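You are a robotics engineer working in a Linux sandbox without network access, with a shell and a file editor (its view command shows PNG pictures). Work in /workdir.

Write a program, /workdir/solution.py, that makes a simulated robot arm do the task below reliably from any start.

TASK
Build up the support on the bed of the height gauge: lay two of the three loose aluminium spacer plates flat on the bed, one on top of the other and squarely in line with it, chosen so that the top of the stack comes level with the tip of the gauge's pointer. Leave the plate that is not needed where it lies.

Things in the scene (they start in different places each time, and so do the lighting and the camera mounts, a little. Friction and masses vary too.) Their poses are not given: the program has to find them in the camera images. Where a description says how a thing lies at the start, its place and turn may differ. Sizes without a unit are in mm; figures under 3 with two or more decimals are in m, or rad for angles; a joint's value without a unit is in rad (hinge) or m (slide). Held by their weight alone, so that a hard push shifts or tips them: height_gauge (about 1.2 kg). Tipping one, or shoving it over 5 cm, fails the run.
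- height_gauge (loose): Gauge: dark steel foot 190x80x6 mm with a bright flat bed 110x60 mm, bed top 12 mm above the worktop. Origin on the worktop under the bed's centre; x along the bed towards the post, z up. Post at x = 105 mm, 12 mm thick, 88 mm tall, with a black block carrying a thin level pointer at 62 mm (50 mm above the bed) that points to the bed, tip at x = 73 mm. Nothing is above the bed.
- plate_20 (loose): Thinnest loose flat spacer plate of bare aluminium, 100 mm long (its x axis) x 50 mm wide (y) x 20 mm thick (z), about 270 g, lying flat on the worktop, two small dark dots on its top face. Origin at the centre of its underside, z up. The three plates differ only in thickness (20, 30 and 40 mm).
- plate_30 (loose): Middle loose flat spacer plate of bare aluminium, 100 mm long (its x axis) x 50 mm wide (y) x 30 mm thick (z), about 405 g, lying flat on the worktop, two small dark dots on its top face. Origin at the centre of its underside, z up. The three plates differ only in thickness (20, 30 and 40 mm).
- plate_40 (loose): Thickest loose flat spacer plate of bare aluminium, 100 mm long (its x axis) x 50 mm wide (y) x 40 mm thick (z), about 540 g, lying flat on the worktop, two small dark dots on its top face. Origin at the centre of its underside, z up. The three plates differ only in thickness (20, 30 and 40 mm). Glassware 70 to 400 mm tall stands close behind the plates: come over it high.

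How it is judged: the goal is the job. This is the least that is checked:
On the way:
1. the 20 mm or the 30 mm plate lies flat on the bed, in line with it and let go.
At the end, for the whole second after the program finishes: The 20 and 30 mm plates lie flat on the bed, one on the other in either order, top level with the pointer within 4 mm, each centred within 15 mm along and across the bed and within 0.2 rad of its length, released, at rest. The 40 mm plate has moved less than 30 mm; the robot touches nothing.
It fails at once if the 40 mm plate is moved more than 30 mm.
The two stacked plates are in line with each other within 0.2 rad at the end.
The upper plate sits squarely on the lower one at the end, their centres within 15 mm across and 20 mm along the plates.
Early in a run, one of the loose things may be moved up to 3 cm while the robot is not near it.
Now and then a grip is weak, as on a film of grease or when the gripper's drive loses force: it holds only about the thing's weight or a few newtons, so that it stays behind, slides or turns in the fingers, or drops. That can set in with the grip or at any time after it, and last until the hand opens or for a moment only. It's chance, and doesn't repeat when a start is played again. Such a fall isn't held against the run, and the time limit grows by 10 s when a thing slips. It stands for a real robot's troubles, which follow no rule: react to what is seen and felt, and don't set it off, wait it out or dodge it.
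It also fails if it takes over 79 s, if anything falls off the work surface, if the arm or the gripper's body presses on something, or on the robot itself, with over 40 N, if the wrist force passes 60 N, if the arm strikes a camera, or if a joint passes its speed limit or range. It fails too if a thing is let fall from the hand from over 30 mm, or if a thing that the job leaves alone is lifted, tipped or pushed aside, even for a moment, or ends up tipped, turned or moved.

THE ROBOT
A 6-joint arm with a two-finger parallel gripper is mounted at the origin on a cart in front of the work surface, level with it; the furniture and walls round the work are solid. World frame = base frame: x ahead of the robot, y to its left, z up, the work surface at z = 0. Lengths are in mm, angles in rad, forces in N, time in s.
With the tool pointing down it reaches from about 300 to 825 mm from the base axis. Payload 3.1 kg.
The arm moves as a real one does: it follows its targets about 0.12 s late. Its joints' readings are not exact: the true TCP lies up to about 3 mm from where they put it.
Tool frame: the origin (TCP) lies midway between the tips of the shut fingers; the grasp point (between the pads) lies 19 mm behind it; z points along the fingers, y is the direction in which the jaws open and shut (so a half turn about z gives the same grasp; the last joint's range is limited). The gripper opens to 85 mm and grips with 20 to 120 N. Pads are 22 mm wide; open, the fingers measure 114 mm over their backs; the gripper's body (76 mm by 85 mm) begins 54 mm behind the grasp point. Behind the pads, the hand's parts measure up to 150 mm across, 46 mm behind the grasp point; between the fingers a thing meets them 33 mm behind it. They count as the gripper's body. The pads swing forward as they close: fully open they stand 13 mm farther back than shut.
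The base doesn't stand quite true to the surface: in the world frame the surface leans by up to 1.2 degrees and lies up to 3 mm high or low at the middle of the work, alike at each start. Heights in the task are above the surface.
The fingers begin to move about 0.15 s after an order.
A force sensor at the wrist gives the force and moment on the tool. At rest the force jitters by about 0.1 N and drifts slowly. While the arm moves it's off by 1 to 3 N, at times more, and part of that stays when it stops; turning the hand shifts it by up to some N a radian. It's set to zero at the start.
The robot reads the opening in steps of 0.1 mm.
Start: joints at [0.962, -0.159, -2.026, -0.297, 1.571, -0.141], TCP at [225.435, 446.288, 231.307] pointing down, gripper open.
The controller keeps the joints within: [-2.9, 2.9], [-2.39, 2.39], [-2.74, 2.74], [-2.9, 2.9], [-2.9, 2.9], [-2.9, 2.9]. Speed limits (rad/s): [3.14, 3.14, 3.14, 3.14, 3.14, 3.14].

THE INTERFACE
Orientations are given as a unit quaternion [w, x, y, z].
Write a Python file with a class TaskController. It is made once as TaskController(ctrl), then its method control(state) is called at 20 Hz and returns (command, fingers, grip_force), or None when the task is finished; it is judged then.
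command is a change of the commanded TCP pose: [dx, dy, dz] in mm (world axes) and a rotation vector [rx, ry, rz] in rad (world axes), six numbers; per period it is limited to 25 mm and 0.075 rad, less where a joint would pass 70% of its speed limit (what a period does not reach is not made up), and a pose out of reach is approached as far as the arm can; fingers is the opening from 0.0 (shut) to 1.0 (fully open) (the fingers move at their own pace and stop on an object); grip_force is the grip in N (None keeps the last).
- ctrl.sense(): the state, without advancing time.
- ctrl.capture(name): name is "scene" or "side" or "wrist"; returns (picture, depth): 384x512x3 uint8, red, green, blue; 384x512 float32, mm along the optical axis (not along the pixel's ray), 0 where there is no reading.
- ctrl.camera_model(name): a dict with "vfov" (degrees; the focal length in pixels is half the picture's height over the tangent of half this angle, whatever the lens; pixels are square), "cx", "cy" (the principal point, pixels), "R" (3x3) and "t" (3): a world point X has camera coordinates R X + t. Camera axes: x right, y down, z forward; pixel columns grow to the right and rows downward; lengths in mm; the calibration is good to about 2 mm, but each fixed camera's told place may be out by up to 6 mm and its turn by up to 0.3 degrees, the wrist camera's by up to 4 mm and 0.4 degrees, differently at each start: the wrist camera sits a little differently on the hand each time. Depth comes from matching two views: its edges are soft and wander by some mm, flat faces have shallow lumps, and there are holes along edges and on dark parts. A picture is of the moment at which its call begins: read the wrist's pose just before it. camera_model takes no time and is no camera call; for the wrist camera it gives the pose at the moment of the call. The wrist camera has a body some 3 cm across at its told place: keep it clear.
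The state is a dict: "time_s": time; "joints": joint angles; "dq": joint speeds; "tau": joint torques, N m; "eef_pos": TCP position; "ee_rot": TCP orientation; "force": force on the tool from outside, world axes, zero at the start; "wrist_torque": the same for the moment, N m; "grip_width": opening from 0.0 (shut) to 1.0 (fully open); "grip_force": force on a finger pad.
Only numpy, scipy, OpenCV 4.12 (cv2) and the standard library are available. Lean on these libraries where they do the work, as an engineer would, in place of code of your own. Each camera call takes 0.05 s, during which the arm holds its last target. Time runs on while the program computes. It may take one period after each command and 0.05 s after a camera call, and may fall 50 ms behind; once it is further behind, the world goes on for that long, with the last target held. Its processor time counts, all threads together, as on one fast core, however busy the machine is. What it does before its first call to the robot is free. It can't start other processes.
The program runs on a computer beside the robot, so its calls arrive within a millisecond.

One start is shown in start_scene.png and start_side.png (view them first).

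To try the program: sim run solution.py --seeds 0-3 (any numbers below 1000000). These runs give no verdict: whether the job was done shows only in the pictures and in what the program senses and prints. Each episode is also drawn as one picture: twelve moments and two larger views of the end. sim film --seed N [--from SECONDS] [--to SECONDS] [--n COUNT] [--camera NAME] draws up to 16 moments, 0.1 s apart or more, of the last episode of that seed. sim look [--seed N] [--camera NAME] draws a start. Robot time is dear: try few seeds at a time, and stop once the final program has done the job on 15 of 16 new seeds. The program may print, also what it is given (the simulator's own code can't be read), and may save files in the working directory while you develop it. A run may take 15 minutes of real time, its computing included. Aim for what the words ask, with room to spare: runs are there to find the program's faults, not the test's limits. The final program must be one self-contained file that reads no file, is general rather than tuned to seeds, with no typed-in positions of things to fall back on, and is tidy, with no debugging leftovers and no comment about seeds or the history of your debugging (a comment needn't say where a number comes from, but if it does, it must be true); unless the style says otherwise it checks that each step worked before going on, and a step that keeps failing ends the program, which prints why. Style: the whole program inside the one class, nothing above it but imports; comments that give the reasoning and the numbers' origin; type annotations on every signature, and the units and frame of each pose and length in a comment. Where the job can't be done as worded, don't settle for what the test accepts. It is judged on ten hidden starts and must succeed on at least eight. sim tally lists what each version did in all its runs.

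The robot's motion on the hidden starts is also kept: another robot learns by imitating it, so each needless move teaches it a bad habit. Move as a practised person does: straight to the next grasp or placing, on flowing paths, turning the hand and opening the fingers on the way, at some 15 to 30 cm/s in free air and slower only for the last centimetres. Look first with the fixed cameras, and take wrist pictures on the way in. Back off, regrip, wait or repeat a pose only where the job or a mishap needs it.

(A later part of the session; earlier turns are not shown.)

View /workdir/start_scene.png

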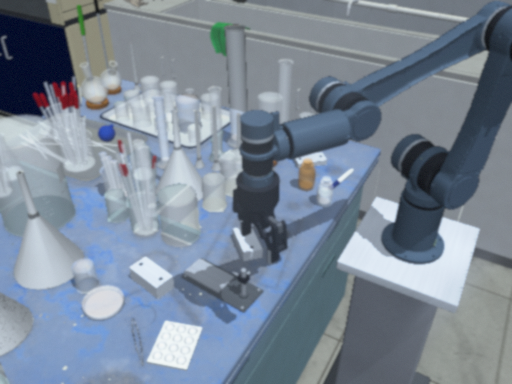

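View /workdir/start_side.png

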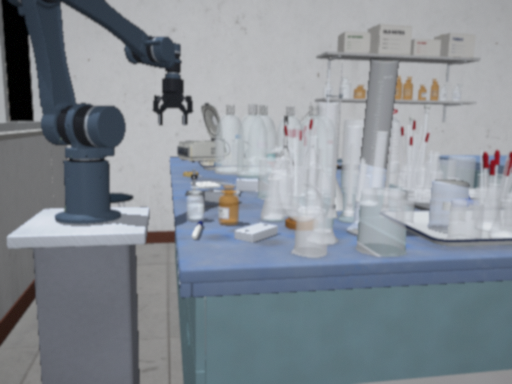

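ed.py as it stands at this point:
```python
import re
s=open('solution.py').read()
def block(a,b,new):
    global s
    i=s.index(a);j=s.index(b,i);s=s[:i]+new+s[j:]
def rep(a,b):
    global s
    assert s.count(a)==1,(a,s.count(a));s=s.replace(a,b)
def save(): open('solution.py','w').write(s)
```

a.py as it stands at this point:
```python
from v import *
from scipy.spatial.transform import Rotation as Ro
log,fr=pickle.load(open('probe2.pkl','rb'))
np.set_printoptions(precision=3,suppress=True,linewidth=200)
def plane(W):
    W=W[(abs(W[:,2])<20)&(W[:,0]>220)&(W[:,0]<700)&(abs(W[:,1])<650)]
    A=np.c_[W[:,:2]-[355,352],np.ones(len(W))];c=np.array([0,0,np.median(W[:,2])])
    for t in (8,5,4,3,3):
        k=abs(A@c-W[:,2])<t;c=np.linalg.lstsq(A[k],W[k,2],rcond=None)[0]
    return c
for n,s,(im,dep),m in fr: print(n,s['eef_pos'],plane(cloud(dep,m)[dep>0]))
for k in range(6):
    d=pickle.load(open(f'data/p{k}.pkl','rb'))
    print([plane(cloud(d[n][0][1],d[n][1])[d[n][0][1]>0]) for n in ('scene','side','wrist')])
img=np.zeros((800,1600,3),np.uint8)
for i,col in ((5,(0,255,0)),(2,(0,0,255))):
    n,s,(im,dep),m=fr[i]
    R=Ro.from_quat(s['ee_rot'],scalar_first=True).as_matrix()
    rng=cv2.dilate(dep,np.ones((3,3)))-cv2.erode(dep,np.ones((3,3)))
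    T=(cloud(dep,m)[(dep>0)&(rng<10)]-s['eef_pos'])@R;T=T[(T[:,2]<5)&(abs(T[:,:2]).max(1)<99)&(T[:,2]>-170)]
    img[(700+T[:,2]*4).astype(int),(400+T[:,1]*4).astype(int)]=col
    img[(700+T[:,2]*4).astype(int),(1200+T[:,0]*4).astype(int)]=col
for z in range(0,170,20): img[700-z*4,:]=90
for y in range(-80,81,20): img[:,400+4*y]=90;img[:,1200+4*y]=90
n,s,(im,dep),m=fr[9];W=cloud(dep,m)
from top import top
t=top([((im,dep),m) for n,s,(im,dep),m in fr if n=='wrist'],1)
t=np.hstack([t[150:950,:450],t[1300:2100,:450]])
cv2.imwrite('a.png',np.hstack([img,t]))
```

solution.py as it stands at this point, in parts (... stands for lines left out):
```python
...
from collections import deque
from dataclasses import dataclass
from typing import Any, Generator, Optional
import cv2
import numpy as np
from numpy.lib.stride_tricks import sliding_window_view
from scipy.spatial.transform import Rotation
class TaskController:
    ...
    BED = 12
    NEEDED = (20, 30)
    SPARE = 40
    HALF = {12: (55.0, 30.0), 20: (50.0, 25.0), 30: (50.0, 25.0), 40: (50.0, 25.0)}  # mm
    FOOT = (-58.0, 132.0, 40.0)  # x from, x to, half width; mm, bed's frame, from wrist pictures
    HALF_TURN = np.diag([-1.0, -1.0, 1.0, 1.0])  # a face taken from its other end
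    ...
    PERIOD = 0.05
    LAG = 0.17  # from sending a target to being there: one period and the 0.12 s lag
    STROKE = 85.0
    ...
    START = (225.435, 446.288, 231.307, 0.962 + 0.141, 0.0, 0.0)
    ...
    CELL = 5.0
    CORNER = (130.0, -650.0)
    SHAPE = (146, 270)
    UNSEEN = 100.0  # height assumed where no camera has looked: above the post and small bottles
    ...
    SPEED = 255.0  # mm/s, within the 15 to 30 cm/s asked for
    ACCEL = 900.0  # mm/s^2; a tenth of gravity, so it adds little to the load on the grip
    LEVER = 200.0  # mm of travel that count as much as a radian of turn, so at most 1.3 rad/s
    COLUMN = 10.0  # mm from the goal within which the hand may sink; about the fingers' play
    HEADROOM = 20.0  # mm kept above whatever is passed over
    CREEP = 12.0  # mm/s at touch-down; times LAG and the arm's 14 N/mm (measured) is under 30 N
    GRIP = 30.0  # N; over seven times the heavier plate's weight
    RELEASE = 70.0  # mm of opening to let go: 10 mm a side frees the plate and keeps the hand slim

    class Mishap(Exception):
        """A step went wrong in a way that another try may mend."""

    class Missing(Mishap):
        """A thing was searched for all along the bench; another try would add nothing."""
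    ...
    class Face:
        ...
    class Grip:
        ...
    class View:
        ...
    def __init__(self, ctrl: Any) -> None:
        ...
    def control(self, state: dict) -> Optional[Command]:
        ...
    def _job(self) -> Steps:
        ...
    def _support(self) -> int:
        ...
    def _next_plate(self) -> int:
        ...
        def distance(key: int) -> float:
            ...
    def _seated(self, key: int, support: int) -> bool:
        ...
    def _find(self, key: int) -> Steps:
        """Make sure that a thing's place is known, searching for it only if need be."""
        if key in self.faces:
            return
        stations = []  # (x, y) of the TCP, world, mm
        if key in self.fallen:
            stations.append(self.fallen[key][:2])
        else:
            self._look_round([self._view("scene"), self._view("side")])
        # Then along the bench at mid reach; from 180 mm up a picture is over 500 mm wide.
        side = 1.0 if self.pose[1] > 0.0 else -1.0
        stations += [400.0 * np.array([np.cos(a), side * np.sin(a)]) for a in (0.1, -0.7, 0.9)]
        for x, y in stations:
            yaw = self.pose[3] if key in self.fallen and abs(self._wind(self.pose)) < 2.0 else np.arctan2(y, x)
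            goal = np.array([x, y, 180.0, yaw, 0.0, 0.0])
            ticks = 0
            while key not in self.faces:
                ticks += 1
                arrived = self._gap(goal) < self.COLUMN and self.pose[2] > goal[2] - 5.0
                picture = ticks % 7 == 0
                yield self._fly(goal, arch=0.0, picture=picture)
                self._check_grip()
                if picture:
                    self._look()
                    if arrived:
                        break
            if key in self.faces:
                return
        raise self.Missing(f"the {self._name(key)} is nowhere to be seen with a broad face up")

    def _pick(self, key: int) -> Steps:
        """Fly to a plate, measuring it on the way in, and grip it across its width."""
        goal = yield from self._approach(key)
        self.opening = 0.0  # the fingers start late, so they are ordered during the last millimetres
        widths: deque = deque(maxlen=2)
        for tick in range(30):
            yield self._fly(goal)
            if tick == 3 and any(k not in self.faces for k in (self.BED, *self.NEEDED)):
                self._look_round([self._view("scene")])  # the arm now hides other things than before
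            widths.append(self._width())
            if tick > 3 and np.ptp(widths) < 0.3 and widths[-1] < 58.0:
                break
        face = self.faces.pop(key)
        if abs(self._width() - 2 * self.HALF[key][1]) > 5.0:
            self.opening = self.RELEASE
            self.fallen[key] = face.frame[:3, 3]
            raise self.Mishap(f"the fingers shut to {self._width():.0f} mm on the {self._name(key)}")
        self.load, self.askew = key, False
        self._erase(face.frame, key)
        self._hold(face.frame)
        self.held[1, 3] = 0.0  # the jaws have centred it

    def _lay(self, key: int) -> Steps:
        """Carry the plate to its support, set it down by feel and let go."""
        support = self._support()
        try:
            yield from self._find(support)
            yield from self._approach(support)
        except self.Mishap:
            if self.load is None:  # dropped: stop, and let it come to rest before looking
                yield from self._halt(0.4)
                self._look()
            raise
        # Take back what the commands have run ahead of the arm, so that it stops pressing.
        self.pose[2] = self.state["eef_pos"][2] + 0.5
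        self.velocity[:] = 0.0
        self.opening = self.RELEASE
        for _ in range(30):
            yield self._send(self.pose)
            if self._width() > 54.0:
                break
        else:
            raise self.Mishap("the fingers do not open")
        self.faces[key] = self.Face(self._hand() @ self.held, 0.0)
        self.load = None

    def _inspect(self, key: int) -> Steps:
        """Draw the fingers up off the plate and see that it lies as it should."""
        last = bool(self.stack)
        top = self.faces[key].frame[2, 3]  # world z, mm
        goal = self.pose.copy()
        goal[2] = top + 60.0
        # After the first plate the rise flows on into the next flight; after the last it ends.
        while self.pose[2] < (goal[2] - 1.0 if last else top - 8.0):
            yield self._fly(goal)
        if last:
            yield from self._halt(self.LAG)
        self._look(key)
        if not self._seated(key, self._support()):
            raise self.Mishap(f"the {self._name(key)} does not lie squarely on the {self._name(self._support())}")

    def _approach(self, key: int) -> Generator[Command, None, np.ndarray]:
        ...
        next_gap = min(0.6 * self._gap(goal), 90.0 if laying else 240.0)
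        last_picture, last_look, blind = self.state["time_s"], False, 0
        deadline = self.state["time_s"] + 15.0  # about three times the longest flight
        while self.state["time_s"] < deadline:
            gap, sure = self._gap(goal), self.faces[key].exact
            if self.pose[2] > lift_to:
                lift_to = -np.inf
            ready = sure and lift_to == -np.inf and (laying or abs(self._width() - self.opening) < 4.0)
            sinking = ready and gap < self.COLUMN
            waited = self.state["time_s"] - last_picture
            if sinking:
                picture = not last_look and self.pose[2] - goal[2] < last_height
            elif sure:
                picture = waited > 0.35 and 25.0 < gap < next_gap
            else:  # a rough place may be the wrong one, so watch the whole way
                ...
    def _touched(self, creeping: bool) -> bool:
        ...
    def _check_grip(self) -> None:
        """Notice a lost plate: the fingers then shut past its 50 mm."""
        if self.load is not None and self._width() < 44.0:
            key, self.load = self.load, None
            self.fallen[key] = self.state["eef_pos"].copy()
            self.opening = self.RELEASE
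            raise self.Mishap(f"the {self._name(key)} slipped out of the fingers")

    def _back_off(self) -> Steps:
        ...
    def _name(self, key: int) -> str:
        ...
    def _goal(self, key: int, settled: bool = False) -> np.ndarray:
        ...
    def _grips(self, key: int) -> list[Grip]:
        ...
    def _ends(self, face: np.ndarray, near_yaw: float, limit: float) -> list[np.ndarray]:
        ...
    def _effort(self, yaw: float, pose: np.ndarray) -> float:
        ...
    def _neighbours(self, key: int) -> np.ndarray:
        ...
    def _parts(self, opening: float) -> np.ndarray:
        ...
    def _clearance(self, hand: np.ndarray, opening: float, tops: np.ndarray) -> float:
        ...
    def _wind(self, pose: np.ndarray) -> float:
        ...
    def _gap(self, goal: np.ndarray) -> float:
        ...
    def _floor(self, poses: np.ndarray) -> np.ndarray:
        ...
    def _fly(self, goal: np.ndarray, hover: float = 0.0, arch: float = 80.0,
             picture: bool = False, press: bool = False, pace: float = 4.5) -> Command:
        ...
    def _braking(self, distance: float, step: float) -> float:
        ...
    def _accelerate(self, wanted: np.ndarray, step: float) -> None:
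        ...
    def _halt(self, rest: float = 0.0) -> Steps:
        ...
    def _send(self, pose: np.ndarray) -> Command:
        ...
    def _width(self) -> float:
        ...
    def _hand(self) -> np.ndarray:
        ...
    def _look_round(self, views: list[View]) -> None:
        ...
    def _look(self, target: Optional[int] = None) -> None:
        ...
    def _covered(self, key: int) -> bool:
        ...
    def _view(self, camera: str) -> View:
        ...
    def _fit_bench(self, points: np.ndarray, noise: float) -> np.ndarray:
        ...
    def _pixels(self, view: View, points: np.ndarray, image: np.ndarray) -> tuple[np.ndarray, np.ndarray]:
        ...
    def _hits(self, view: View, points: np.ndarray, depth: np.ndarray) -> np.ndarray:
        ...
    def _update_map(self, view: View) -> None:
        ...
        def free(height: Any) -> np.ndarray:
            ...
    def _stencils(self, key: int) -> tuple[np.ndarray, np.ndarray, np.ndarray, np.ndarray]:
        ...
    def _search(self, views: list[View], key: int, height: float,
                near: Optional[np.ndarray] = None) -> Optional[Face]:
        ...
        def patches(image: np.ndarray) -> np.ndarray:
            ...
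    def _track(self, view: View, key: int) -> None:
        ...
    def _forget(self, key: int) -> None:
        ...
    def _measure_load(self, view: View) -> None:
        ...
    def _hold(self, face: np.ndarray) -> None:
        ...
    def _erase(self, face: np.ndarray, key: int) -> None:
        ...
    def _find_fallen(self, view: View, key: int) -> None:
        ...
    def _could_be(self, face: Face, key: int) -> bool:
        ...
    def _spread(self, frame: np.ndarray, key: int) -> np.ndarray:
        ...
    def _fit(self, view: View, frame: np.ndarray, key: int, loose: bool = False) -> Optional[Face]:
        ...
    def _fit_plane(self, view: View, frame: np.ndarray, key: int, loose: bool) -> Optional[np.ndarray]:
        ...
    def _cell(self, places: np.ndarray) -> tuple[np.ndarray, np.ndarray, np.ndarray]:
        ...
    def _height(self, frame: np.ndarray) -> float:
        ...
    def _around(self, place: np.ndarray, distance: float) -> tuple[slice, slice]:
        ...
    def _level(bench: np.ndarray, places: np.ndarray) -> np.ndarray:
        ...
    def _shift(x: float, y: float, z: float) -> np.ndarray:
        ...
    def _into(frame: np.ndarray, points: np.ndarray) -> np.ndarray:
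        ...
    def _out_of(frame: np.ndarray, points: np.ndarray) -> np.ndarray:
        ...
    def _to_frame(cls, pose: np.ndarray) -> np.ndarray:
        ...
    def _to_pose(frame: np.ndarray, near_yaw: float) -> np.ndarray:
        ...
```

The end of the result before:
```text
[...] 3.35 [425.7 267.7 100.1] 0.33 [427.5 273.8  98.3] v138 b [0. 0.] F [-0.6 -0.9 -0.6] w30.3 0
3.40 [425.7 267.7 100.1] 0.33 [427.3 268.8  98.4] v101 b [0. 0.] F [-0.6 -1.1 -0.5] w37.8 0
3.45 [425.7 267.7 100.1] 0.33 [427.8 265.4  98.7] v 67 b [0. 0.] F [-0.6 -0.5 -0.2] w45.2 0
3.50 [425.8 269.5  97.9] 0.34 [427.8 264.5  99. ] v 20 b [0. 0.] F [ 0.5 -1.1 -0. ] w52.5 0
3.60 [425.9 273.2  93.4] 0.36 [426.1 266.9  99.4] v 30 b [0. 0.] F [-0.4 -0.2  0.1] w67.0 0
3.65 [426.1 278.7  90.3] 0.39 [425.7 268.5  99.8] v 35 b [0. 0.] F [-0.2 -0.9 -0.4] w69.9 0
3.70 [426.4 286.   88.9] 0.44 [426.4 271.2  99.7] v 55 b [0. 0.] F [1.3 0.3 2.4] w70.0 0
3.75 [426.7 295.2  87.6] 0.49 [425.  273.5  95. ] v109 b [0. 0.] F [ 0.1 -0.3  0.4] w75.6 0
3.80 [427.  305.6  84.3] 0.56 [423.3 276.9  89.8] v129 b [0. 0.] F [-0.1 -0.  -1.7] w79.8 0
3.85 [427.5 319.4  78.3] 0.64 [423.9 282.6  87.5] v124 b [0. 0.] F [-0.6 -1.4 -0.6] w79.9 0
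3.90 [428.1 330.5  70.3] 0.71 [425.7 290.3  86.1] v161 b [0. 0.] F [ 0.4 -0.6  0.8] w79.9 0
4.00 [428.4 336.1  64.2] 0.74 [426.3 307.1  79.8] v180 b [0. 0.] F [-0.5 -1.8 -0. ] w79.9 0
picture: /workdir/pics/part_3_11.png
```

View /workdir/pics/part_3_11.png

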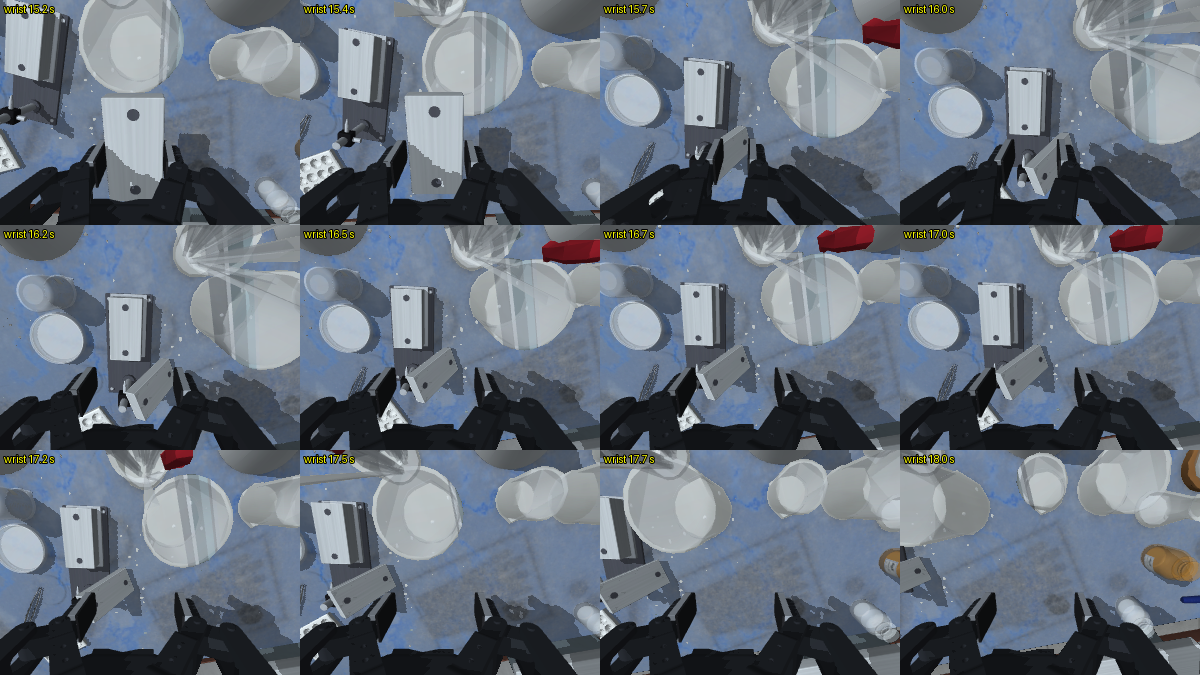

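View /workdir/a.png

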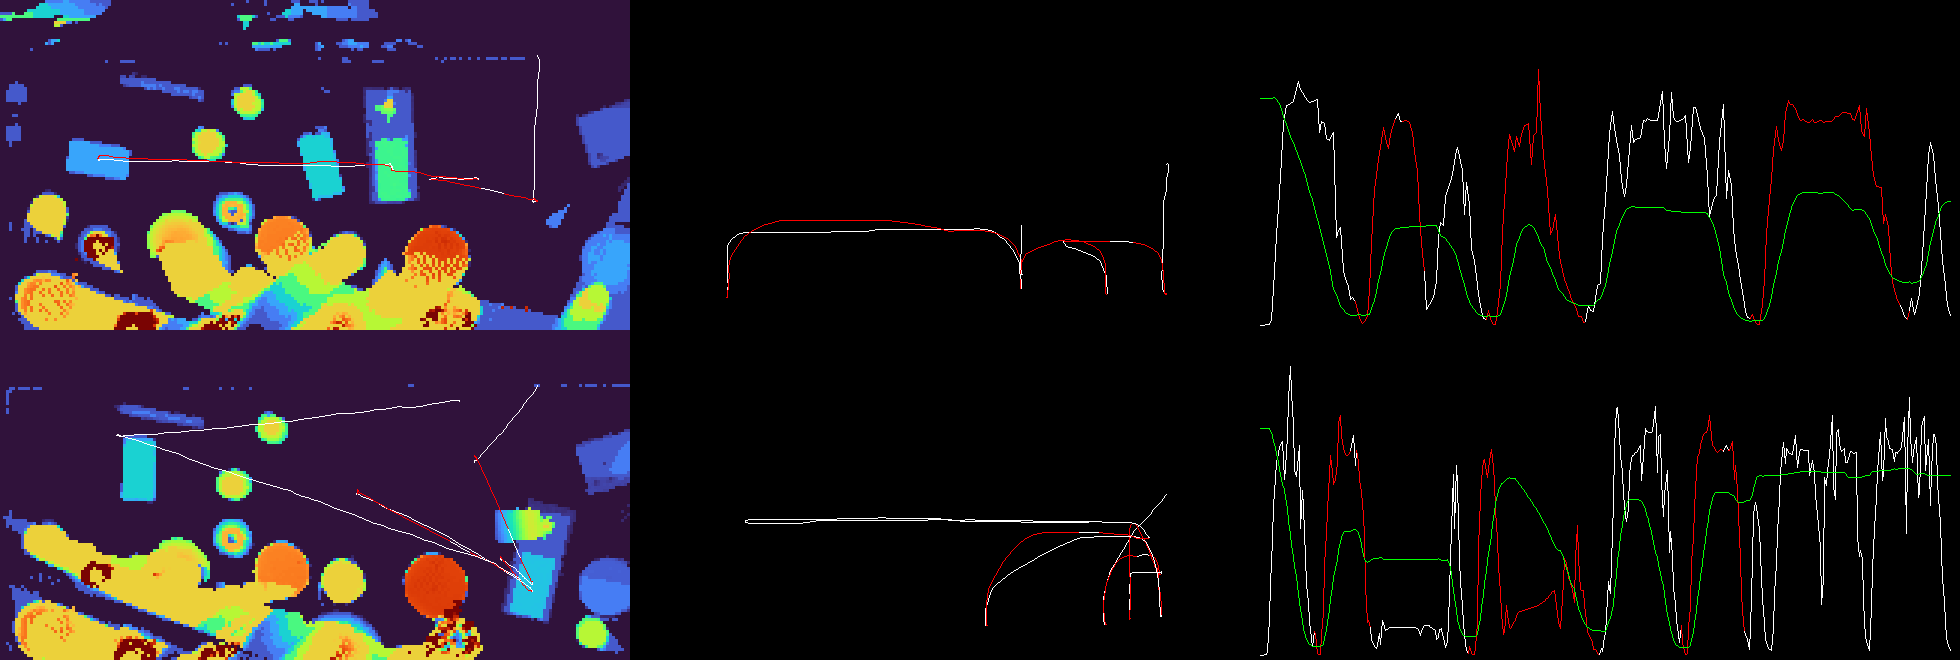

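```bash
cd /workdir; cat > e10.py <<'E'
import ed
from ed import block,rep
block("        self.opening = 0.0  # the fingers start late","        self.load, self.askew = key",'''        self.opening = 0.0  # the fingers start late, so they are ordered during the last millimetres
        firm = False
        for tick in range(14):  # they need 0.4 s
            yield self._fly(goal)
            if tick == 3 and any(k not in self.faces for k in (self.BED, *self.NEEDED)):
                self._look_round([self._view("scene")])  # the arm now hides other things than before
            firm = self.state["grip_force"] > self.GRIP / 2 and self._width() < 2 * self.HALF[key][1] + 3.0
            if firm:
                break
        if not firm or self._width() < self.SHUT:
            reason = f"no firm grip on the {self._name(key)}: {self._width():.0f} mm, {self.state['grip_force']:.0f} N"
            yield from self._let_go()
            raise self.Mishap(reason)
        face = self.faces.pop(key)
''')
block("        self.opening = self.RELEASE\n        for _ in range(30):","        self.faces[key] = self.Face(self._hand() @ self.held","        yield from self._let_go()\n")
rep('''    def _inspect(''','''    def _let_go(self) -> Steps:
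        """Open the fingers until they are off the plate."""
        self.opening = self.RELEASE
        for _ in range(30):
            yield self._send(self.pose)
            if self._width() > 54.0:
                return
        raise self.Mishap("the fingers do not open")

    def _inspect(''')
rep("self._width() < 44.0","self._width() < self.SHUT")
rep("    RELEASE = 70.0","    SHUT = 44.0  # mm of opening below which the fingers cannot be holding a 50 mm plate\n    RELEASE = 70.0")
rep('"""Notice a lost plate: the fingers then shut past its 50 mm."""','"""Notice a lost plate by the fingers shutting on nothing."""')
rep("400.0 * np.array","430.0 * np.array")
rep('''(laying or abs(self._width() - self.opening) < 4.0)
''','''(laying or around or abs(self._width() - self.opening) < 4.0)
''')
rep('''            ready = sure and''','''            around = gap < self.COLUMN and self.pose[2] - goal[2] < 6.0  # still there from a failed grip
            ready = sure and''')
ed.save()
E
python3 e10.py; sed -n 1,600p solution.py
```

```text
"""Stack the 20 and 30 mm spacer plates on the bed of the height gauge."""
from collections import deque
from dataclasses import dataclass
from typing import Any, Generator, Optional

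import cv2
import numpy as np
from numpy.lib.stride_tricks import sliding_window_view
from scipy.spatial.transform import Rotation


class TaskController:
    """Finds the plates and the bed by depth, then picks, carries and lays two plates.

    The pointer is 50 mm above the bed, and of 20, 30 and 40 only 20 + 30 makes 50.

    Conventions. Lengths are in mm, angles in rad, forces in N, times in s.
    - A *frame* is a 4x4 matrix into the world frame unless its comment says otherwise.
    - A *face frame* lies at the centre of a thing's top face, x along it, z up.
    - The *hand frame* is the tool frame turned half round its x axis: origin at the
      TCP, y along the jaws' travel, z up towards the wrist.
    - A *pose* is a frame written as [x, y, z, yaw, tilt x, tilt y], world axes. The
      yaw is not wrapped, so that it tells how far the last joint is wound.
    - A *height* is measured from the bench top, which leans in the world frame.
    - A thing's *key* is the height of its top face when it stands on the bench.
    """

    Command = tuple[list[float], float, float]
    Steps = Generator[Command, None, None]

    # The things, from the task's description.
    BED = 12
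    NEEDED = (20, 30)
    SPARE = 40
    HALF = {12: (55.0, 30.0), 20: (50.0, 25.0), 30: (50.0, 25.0), 40: (50.0, 25.0)}  # mm
    FOOT = (-58.0, 132.0, 40.0)  # x from, x to, half width; mm, bed's frame, from wrist pictures
    HALF_TURN = np.diag([-1.0, -1.0, 1.0, 1.0])  # a face taken from its other end

    # The robot, from its description.
    PERIOD = 0.05
    LAG = 0.17  # from sending a target to being there: one period and the 0.12 s lag
    STROKE = 85.0
    # The controller's first target (pose, world). The first reading lies some mm off it.
    START = (225.435, 446.288, 231.307, 0.962 + 0.141, 0.0, 0.0)

    # Map of the bench: cells of 5 mm over the reach ahead of the robot (world x, y).
    CELL = 5.0
    CORNER = (130.0, -650.0)
    SHAPE = (146, 270)
    UNSEEN = 100.0  # height assumed where no camera has looked: above the post and small bottles

    # Motion.
    SPEED = 255.0  # mm/s, within the 15 to 30 cm/s asked for
    ACCEL = 900.0  # mm/s^2; a tenth of gravity, so it adds little to the load on the grip
    LEVER = 200.0  # mm of travel that count as much as a radian of turn, so at most 1.3 rad/s
    COLUMN = 10.0  # mm from the goal within which the hand may sink; about the fingers' play
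    HEADROOM = 20.0  # mm kept above whatever is passed over
    CREEP = 12.0  # mm/s at touch-down; times LAG and the arm's 14 N/mm (measured) is under 30 N
    GRIP = 30.0  # N; over seven times the heavier plate's weight
    SHUT = 44.0  # mm of opening below which the fingers cannot be holding a 50 mm plate
    RELEASE = 70.0  # mm of opening to let go: 10 mm a side frees the plate and keeps the hand slim

    class Mishap(Exception):
        """A step went wrong in a way that another try may mend."""

    class Missing(Mishap):
        """A thing was searched for all along the bench; another try would add nothing."""

    @dataclass
    class Face:
        """What is known of a thing's top face."""

        frame: np.ndarray  # face frame, world, mm
        score: float  # how well it matched, 1 being a perfect and whole sight of it
        exact: bool = False  # its outline has been measured with the wrist camera

    @dataclass
    class Grip:
        """A way to hold the hand over a face."""

        hand: np.ndarray  # hand frame in the face frame, mm
        opening: float  # of the fingers on the way in or out, mm
        cost: float  # points against it

    @dataclass
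    class View:
        """One picture with what is worked out from it."""

        wrist: bool
        lens: np.ndarray  # 3x4, world point (mm) to homogeneous pixel
        eye: np.ndarray  # camera centre, world, mm
        grey: np.ndarray
        depth: np.ndarray  # mm along the optical axis, 0 without a reading
        outside: np.ndarray  # the same with the robot and its load blanked out
        points: np.ndarray  # of every second pixel, world, mm
        solid: np.ndarray  # which of the points are true surface, not robot or blurred edge
        bench: np.ndarray  # (a, b, c): bench top at z = a x + b y + c, world, mm
        peaks: np.ndarray  # greatest height seen in each map cell, mm

    def __init__(self, ctrl: Any) -> None:
        cv2.setNumThreads(1)  # all threads' time is charged, so more of them gain nothing
        self.ctrl = ctrl
        self.cells = np.moveaxis(np.indices(self.SHAPE), 0, -1) * self.CELL + self.CORNER  # world xy
        self.things = np.zeros(self.SHAPE, np.float32)  # height of what has been seen in each cell, mm
        self.hidden = np.full(self.SHAPE, self.UNSEEN, np.float32)  # height of what could hide in it
        self.heights = self.padded = self.hidden  # the greater of the two, and that widened by a margin
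        self.bench = np.zeros(3)
        self.stencils = {key: self._stencils(key) for key in self.HALF}
        self.faces: dict[int, TaskController.Face] = {}
        self.stack: list[int] = []  # plates found to lie right on the bed, lowest first
        self.load: Optional[int] = None  # key of the plate in the hand
        self.held = np.eye(4)  # its face frame in the hand frame, mm
        self.askew = False  # the last picture did not show the load where it should be
        self.grips = {key: self._grips(key) for key in self.NEEDED}
        self.grip: Optional[TaskController.Grip] = None  # the way chosen for the present goal
        self.room = np.inf  # the hand's clearance there, mm
        self.decoys: list[tuple[int, np.ndarray]] = []  # (key, world xy in mm) of false sightings
        self.fallen: dict[int, np.ndarray] = {}  # where each lost plate was last held, world, mm

        self.pose = np.array(self.START)  # where the hand is wanted now
        self.velocity = np.zeros(6)  # of that pose, per second
        self.sent = self.pose.copy()  # sum of all commands
        self.forces: deque = deque(maxlen=8)  # force on the hand, world axes, latest last
        self.opening = self.STROKE
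        self.owed = 0.0  # s of travel to make up after a picture
        self.state = ctrl.sense()
        self.steps = self._job()

    def control(self, state: dict) -> Optional[Command]:
        """Give the next command, or None when the job is done or given up."""
        self.state = state
        self.forces.append(np.array(state["force"]))
        return next(self.steps, None)

    # ------------------------------------------------------------------ the job

    def _job(self) -> Steps:
        """Lay one plate after the other, trying again after a mishap."""
        fixed = [self._view("scene"), self._view("side")]
        for view in fixed:
            self._update_map(view)
        self._look()
        self._look_round(fixed)
        for _ in range(9):  # two tries are needed; nine just about fit in the time limit
            try:
                key = self._next_plate()
                yield from self._find(key)
                if not self._seated(key, self._support()):
                    yield from self._pick(key)
                    yield from self._lay(key)
                    yield from self._inspect(key)
                self.stack.append(key)
                if len(self.stack) == len(self.NEEDED):
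                    print("Done: the stack is in line with the bed and level with the pointer.")
                    return
            except self.Mishap as mishap:
                reason = str(mishap)
                print(f"{self.state['time_s']:.1f} s: {reason}")
                if self.load is not None or isinstance(mishap, self.Missing):
                    break
        yield from self._halt()
        print(f"Giving up: {reason}")

    def _support(self) -> int:
        """Key of the thing that the next plate goes on."""
        return self.stack[-1] if self.stack else self.BED

    def _next_plate(self) -> int:
        """Key of the plate to fetch: one that has fallen, otherwise the nearer one."""
        if self.stack and not self._seated(self.stack[0], self.BED):
            self.stack.clear()  # it has been knocked out of line since it was laid
        todo = [key for key in self.NEEDED if key not in self.stack]

        def distance(key: int) -> float:
            if key in self.fallen:
                return 0.0
            if key not in self.faces:
                return np.inf
            return float(np.linalg.norm(self.faces[key].frame[:2, 3] - self.pose[:2]))

        return min(todo, key=distance)

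    def _seated(self, key: int, support: int) -> bool:
        """Whether a plate lies flat, centred and in line on the support and over the bed."""
        if any(k not in self.faces or not self.faces[k].exact for k in (key, support, self.BED)):
            return False
        for under, rise in ((support, key), (self.BED, key + (support if support != self.BED else 0))):
            # The plate in the frame of what is under it. The limits are about half the
            # job's 15 mm and 0.2 rad, and 3 of its 4 mm in height.
            offset = np.linalg.inv(self.faces[under].frame) @ self.faces[key].frame
            if (np.abs(offset[:2, 3]).max() > 8.0 or abs(offset[1, 0]) > 0.1
                    or abs(offset[2, 3] - rise) > 3.0 or offset[2, 2] < np.cos(0.05)):
                return False
        return True

    def _find(self, key: int) -> Steps:
        """Make sure that a thing's place is known, searching for it only if need be."""
        if key in self.faces:
            return
        stations = []  # (x, y) of the TCP, world, mm
        if key in self.fallen:
            stations.append(self.fallen[key][:2])
        else:
            self._look_round([self._view("scene"), self._view("side")])
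        # Then along the bench at mid reach; from 180 mm up a picture is over 500 mm wide.
        side = 1.0 if self.pose[1] > 0.0 else -1.0
        stations += [430.0 * np.array([np.cos(a), side * np.sin(a)]) for a in (0.1, -0.7, 0.9)]
        for x, y in stations:
            yaw = self.pose[3] if key in self.fallen and abs(self._wind(self.pose)) < 2.0 else np.arctan2(y, x)
            goal = np.array([x, y, 180.0, yaw, 0.0, 0.0])
            ticks = 0
            while key not in self.faces:
                ticks += 1
                arrived = self._gap(goal) < self.COLUMN and self.pose[2] > goal[2] - 5.0
                picture = ticks % 7 == 0
                yield self._fly(goal, arch=0.0, picture=picture)
                self._check_grip()
                if picture:
                    self._look()
                    if arrived:
                        break
            if key in self.faces:
                return
        raise self.Missing(f"the {self._name(key)} is nowhere to be seen with a broad face up")

    def _pick(self, key: int) -> Steps:
        """Fly to a plate, measuring it on the way in, and grip it across its width."""
        goal = yield from self._approach(key)
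        self.opening = 0.0  # the fingers start late, so they are ordered during the last millimetres
        firm = False
        for tick in range(14):  # they need 0.4 s
            yield self._fly(goal)
            if tick == 3 and any(k not in self.faces for k in (self.BED, *self.NEEDED)):
                self._look_round([self._view("scene")])  # the arm now hides other things than before
            firm = self.state["grip_force"] > self.GRIP / 2 and self._width() < 2 * self.HALF[key][1] + 3.0
            if firm:
                break
        if not firm or self._width() < self.SHUT:
            reason = f"no firm grip on the {self._name(key)}: {self._width():.0f} mm, {self.state['grip_force']:.0f} N"
            yield from self._let_go()
            raise self.Mishap(reason)
        face = self.faces.pop(key)
        self.load, self.askew = key, False
        self._erase(face.frame, key)
        self._hold(face.frame)
        self.held[1, 3] = 0.0  # the jaws have centred it

    def _lay(self, key: int) -> Steps:
        """Carry the plate to its support, set it down by feel and let go."""
        support = self._support()
        try:
            yield from self._find(support)
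            yield from self._approach(support)
        except self.Mishap:
            if self.load is None:  # dropped: stop, and let it come to rest before looking
                yield from self._halt(0.4)
                self._look()
            raise
        # Take back what the commands have run ahead of the arm, so that it stops pressing.
        self.pose[2] = self.state["eef_pos"][2] + 0.5
        self.velocity[:] = 0.0
        yield from self._let_go()
        self.faces[key] = self.Face(self._hand() @ self.held, 0.0)
        self.load = None

    def _let_go(self) -> Steps:
        """Open the fingers until they are off the plate."""
        self.opening = self.RELEASE
        for _ in range(30):
            yield self._send(self.pose)
            if self._width() > 54.0:
                return
        raise self.Mishap("the fingers do not open")

    def _inspect(self, key: int) -> Steps:
        """Draw the fingers up off the plate and see that it lies as it should."""
        last = bool(self.stack)
        top = self.faces[key].frame[2, 3]  # world z, mm
        goal = self.pose.copy()
        goal[2] = top + 60.0
        # After the first plate the rise flows on into the next flight; after the last it ends.
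        while self.pose[2] < (goal[2] - 1.0 if last else top - 8.0):
            yield self._fly(goal)
        if last:
            yield from self._halt(self.LAG)
        self._look(key)
        if not self._seated(key, self._support()):
            raise self.Mishap(f"the {self._name(key)} does not lie squarely on the {self._name(self._support())}")

    def _approach(self, key: int) -> Generator[Command, None, np.ndarray]:
        """Bring the open fingers round a plate, or the load down onto a support.

        Pictures are taken on the way in and a last one just above the goal, as things may
        have been moved and the load may have slid in the fingers. Returns the goal as last
        seen (hand pose, world).
        """
        laying = self.load is not None
        self.grip = None
        goal = self._goal(key)
        # A load is first lifted clear, even if it only has to be moved a little.
        lift_to = self.pose[2] + self.HEADROOM if laying else -np.inf  # world z, mm
        # The last picture leaves room to stop before the fingertips are level with a plate's top.
        last_height = 50.0 if laying else key + 28.0  # mm above the goal
        next_gap = min(0.6 * self._gap(goal), 90.0 if laying else 240.0)
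        last_picture, last_look, blind = self.state["time_s"], False, 0
< truncated lines 306-336 >
... sinking = True, False
                elif not laying and last_look and self.pose[2] - goal[2] < 6.0 and self._gap(goal) < 1.0:
                    return goal
            if picture:
                self._look(key)
                next_gap, last_picture, last_look = 0.4 * gap, self.state["time_s"], sinking
                yield from self._find(key)
                blind += not self.faces[key].exact and gap < self.COLUMN
                if blind > 3:
                    self._forget(key)
                    raise self.Mishap(f"the {self._name(key)} cannot be made out from above")
                goal = self._goal(key, settled=sinking)
                if sinking and self._gap(goal) > self.COLUMN:  # it has been moved: sink no farther
                    self.velocity[2], last_look = 0.0, False
                    goal = self._goal(key)
        raise self.Mishap(f"the hand does not get to the {self._name(key)}")

    def _touched(self, creeping: bool) -> bool:
        """Whether the force on the sinking hand has just jumped."""
        push = self.forces[-1] - np.median(self.forces, axis=0)  # world axes
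        # The sensor is off by some N in motion, and more sideways when a picture checks the
        # arm, but by far less at a creep. A load that hangs askew is let turn flat in the fingers.
        limit = 2.5 if creeping else 8.0
        if self.load is not None and self.askew:
            limit = 18.0
        return bool(push[2] > limit or np.hypot(*push[:2]) > 16.0)

    def _check_grip(self) -> None:
        """Notice a lost plate by the fingers shutting on nothing."""
        if self.load is not None and self._width() < self.SHUT:
            key, self.load = self.load, None
            self.fallen[key] = self.state["eef_pos"].copy()
            self.opening = self.RELEASE
            raise self.Mishap(f"the {self._name(key)} slipped out of the fingers")

    def _back_off(self) -> Steps:
        """Rise 30 mm from an unexpected touch."""
        self.pose[2] = self.state["eef_pos"][2] + 2.0
        self.velocity[:] = 0.0
        goal = self.pose + [0.0, 0.0, 30.0, 0.0, 0.0, 0.0]
        while self.pose[2] < goal[2] - 1.0:
            yield self._fly(goal)

    def _name(self, key: int) -> str:
        return "gauge's bed" if key == self.BED else f"{key} mm plate"

    # ------------------------------------------------------------------ choosing the hand's pose

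    def _goal(self, key: int, settled: bool = False) -> np.ndarray:
        """Hand pose (world) to grip a plate or, with a load, to lay it on a support.

        Of the ways to do it, take the one with least turning that keeps the hand and its
        camera clear of the neighbours. Once `settled` the way chosen is only kept up to date.
        """
        face = self.faces[key]
        # The cost of a way is counted in points. Its parts are weighed against each other
        # by judgement: 10 mm off centre is about as bad as a radian of extra turning.
        if self.load is not None:
            grips = [self.Grip(self._shift(0.0, 0.0, self.load) @ np.linalg.inv(self.held), self.RELEASE, 0.0)]
        elif settled:
            grips = [self.grip]
        else:
            grips = self.grips[key]
        onward = self.faces.get(self._support()) if self.load is None else None
        tops = self._neighbours(key)
        # A rough yaw may be half a radian out; the last joint must have room for that.
        ends = self._ends(face.frame, self.pose[3], 2.7 if face.exact else 2.2)

        best_cost, best = np.inf, None
        for end in ends:
            effort = self._effort(self.pose[3], end)
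            if settled:
                effort = 1e3 * abs(end[3] - self.pose[3])
            elif onward is not None:
                effort += min(self._effort(end[3], then) for then in self._ends(onward.frame, end[3], 2.7))
            frame = self._to_frame(end)
            for grip in grips:
                cost = effort + grip.cost - (4.0 if grip is self.grip else 0.0)  # do not dither
                if cost >= best_cost:
                    continue
                room = self._clearance(frame @ grip.hand, grip.opening, tops) if face.exact else np.inf
                # 14 mm of clearance is ample; less than 4 mm is within the errors.
                cost += 1.5 * max(14.0 - room, 0.0) + 10.0 * max(4.0 - room, 0.0)
                if cost < best_cost:
                    best_cost, best = cost, (self._to_pose(frame @ grip.hand, end[3]), grip, room)
        goal, self.grip, self.room = best
        if self.load is None:
            self.opening = self.grip.opening
        return goal

    def _grips(self, key: int) -> list[Grip]:
        """The ways to grip a plate across its width, the best first."""
        # With the TCP 4 mm above the plate's underside the fingertips, which stand 3 mm back
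        # at this width, clear the bench by 7 mm: more than the camera's 4 mm error. Opened to
        # 80 mm they have 15 mm of play a side; the arm strays up to 7 mm as it comes in.
        # The other grips are for a plate that lies close to other things or askew.
        grips = [self.Grip(self._shift(along, across, 4.0 - key + higher), opening,
                           0.7 * abs(along) + 1.5 * higher + cost)
                 for along in (0.0, -10.0, 10.0, -20.0, 20.0, -30.0, 30.0)
                 for higher in (0.0, 6.0)
                 for opening, across, cost in ((80.0, 0.0, 0.0), (72.0, 0.0, 4.0), (72.0, -3.0, 10.0), (72.0, 3.0, 10.0))]
        return sorted(grips, key=lambda grip: grip.cost)

    def _ends(self, face: np.ndarray, near_yaw: float, limit: float) -> list[np.ndarray]:
        """A face frame's poses (world) from either end that wind the last joint less than `limit` rad."""
        poses = []
        for end in (np.eye(4), self.HALF_TURN):
            pose = self._to_pose(face @ end, near_yaw)
            if abs(self._wind(pose)) > np.pi:
                pose[3] += 2 * np.pi * np.sign(self._wind(pose))
            if abs(self._wind(pose)) < limit:  # the joint stops at 2.9
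                poses.append(pose)
        return poses

    def _effort(self, yaw: float, pose: np.ndarray) -> float:
        """Points for turning from a yaw to a pose (world); a well wound wrist must later be unwound."""
        return 8.0 * (abs(pose[3] - yaw) + max(abs(self._wind(pose)) - 1.6, 0.0))

    def _neighbours(self, key: int) -> np.ndarray:
        """Tops of the map cells (world, mm) within the hand's span of a thing, without the thing itself."""
        face = self.faces[key].frame
        near = np.linalg.norm(self.cells - face[:2, 3], axis=-1) < 140.0
        tops = np.c_[self.cells[near], self.things[near] + self._level(self.bench, self.cells[near])]
        local = self._into(face, tops)
        beyond = (np.abs(local[:, :2]) - self.HALF[key]).max(axis=1)
        # Its soft edges leave a skirt of false points, lower than itself and up to 16 mm wide.
        itself = (beyond < 8.0) & (local[:, 2] < 16.0) | (beyond < 16.0) & (local[:, 2] < -2.0)
        return tops[~itself & ((beyond < 35.0) | (self.things[near] > 0.0))]  # only the pads get near the bench

    def _parts(self, opening: float) -> np.ndarray:
        """The hand as boxes open to the top: rows of x, y, half x, half y, underside.

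        Hand frame, mm; from the robot's description and the wrist camera's view of the hand.
        """
        pad = opening / 2 + 7.25
        return np.array([[0.0, pad, 12.0, 7.25, 5.0], [0.0, -pad, 12.0, 7.25, 5.0],  # pads
                         [0.0, 0.0, 17.0, opening / 2 + 32.0, 52.0],  # finger links
                         [0.0, 0.0, 17.0, opening / 10 + 61.0, 72.0],  # knuckles
                         [0.0, 0.0, 42.0, 44.0, 73.0],  # body and wrist
                         [76.0, 15.0, 17.0, 17.0, 125.0]])  # camera

    def _clearance(self, hand: np.ndarray, opening: float, tops: np.ndarray) -> float:
        """Least gap (mm, negative if they overlap) from a hand frame's parts to world points."""
        parts, local = self._parts(opening), self._into(hand, tops)[:, None]
        beside = (np.abs(local[..., :2] - parts[:, :2]) - parts[:, 2:4]).max(axis=-1)
        below = 1.6 * (parts[:, 4] - local[..., 2])  # heights are better known than outlines
        return float(np.maximum(beside, below).min(initial=np.inf))

    def _wind(self, pose: np.ndarray) -> float:
        """The last joint's angle at a pose. The start pose shows the wrist 70 mm off the arm's plane."""
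        return float(np.arctan2(pose[1], pose[0]) - np.arcsin(70.0 / np.hypot(*pose[:2])) - pose[3])

    # ------------------------------------------------------------------ motion

    def _gap(self, goal: np.ndarray) -> float:
        """Way left to a pose, in mm, counting travel over the bench or turning, not height."""
        rest = goal - self.pose
        return float(max(np.hypot(*rest[:2]), self.LEVER * np.linalg.norm(rest[3:])))

    def _floor(self, poses: np.ndarray) -> np.ndarray:
        """Lowest world z (mm) of the TCP that keeps hand and load clear, for each of some poses."""
        parts = self._parts(max(self._width(), self.opening))
        grid = np.stack(np.meshgrid(np.linspace(-1, 1, 5), np.linspace(-1, 1, 7)), -1).reshape(-1, 2)
        under = [np.c_[part[:2] + grid * part[2:4], np.full(len(grid), part[4])] for part in parts]
        if self.load is not None:
            base = np.c_[grid * self.HALF[self.load], np.full(len(grid), -self.load)]
            under.append(self._out_of(self.held, base))
        turns = (Rotation.from_rotvec(np.c_[poses[:, 4:], np.zeros(len(poses))])
                 * Rotation.from_euler("z", poses[:, 3])).as_matrix()
        reach = np.einsum("nij,kj->nki", turns, np.vstack(under))  # from the TCP, world axes
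        places = reach[..., :2] + poses[:, None, :2]
        row, column, _ = self._cell(places)
        needed = self.padded[row, column] + self._level(self.bench, places) - reach[..., 2]
        return needed.max(axis=1) + self.HEADROOM

    def _fly(self, goal: np.ndarray, hover: float = 0.0, arch: float = 80.0,
             picture: bool = False, press: bool = False, pace: float = 4.5) -> Command:
        """One period of flight towards a hand pose (world).

        Seen from above the way is straight. The hand rises over what the map shows on it,
        at least `arch` mm above a far goal, and comes in on a parabola with an upright last
        20 mm. It sinks at `pace` mm/s for each mm left. It stays `hover` mm above the goal,
        or with `press` creeps on below it. A picture stops the target for a period; half of
        that is made up before it and half after.
        """
        step = self.PERIOD + self.owed + (self.PERIOD / 2 if picture else 0.0)
        self.owed = self.PERIOD / 2 if picture else 0.0
        rest, gap = goal - self.pose, self._gap(goal)
        rest[2] = 0.0
        above = self.pose[2] - goal[2]
        speed = min(self.SPEED, self._braking(gap, step))
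        wanted_z = goal[2] + hover
        if gap > self.COLUMN or hover > 0.0:
            ahead = np.linspace(0.0, 1.0, int(gap / 10.0) + 2)
            floor = self._floor(self.pose + ahead[:, None] * rest)
            wanted_z = max(wanted_z, floor.max(), goal[2] + min(arch, 20.0 + 7.0 * np.sqrt(gap)))
            # Come to no place sooner than the hand can have climbed over it. The last
            # 6 mm of headroom are not waited for.
            short = floor - 6.0 - self.pose[2]
            if short.max() > 0.0:
                run = np.maximum(ahead[short > 0.0] * gap - 10.0, 0.0)
                speed = min(speed, (run / (short[short > 0.0] / 180.0 + 0.1)).min())
        elif press:
            wanted_z -= 12.0

        wanted = rest / max(gap, 1e-6) * speed
        climb = wanted_z - self.pose[2]
        wanted[2] = np.sign(climb) * min(self.SPEED, self._braking(abs(climb), step))
        if climb < 0.0:
            landing = (self.CREEP if press else 35.0) + pace * max(above, 0.0)
            parabola = speed * (above - 20.0) / (2 * gap) if gap > 3.0 else np.inf
            wanted[2] = -min(-wanted[2], landing, max(parabola, self.CREEP))
        wanted *= min(1.0, 1.1 * self.SPEED / max(np.linalg.norm(wanted[:3]), 1e-6))
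        self._accelerate(wanted, step)
        return self._send(self.pose + self.velocity * step)

    def _braking(self, distance: float, step: float) -> float:
        """Speed (mm/s) from which a gentle stop takes `distance` mm, in periods of `step` s."""
        brake = 0.75 * self.ACCEL
        return min(np.sqrt((brake * step / 2) ** 2 + 2 * brake * distance) - brake * step / 2, distance / step)

    def _accelerate(self, wanted: np.ndarray, step: float) -> None:
        """Bring the velocity (pose per second) towards the wanted one for `step` s."""
        change = wanted - self.velocity
        most = self.ACCEL * step
        level = max(np.hypot(*change[:2]), self.LEVER * np.linalg.norm(change[3:]), most)
        change[[0, 1, 3, 4, 5]] *= most / level
        change[2] = np.clip(change[2], -most, most)
        self.velocity += change

    def _halt(self, rest: float = 0.0) -> Steps:
        """Brake, and stand until `rest` s have passed since the call."""
        until = self.state["time_s"] + rest
        while np.abs(self.velocity).max() > 1e-6 or self.state["time_s"] < until:
            self._accelerate(np.zeros(6), self.PERIOD)
            yield self._send(self.pose + self.velocity * self.PERIOD)

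    def _send(self, pose: np.ndarray) -> Command:
        """The command that takes the arm to a hand pose (world), within one period's limits."""
        self.pose = pose
        change = pose - self.sent
        # The controller drops what exceeds 25 mm, 0.075 rad or 0.11 rad on a joint; here
        # it is kept for the next period.
        winding = abs(self._wind(self.sent + change) - self._wind(self.sent))
        change /= max(1.0, np.linalg.norm(change[:3]) / 23.0, np.linalg.norm(change[3:]) / 0.073, winding / 0.1)
        turn = self._to_frame(self.sent + change)[:3, :3] @ self._to_frame(self.sent)[:3, :3].T
        self.sent = self.sent + change
        command = [*change[:3], *Rotation.from_matrix(turn).as_rotvec()]
        return command, self.opening / self.STROKE, self.GRIP

    def _width(self) -> float:
        """The fingers' opening, mm."""
        return self.state["grip_width"] * self.STROKE

    def _hand(self) -> np.ndarray:
        """The hand frame as the arm reads it (world, mm)."""
        frame = self._shift(*self.state["eef_pos"])
        frame[:3, :3] = Rotation.from_quat(self.state["ee_rot"], scalar_first=True).as_matrix() * [1, -1, -1]
        return frame

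    # ------------------------------------------------------------------ looking

    def _look_round(self, views: list[View]) -> None:
        """Get rough places from fixed cameras' pictures for whatever is not yet known."""
        found = {key: self._search(views, key, key) for key in self.HALF
```

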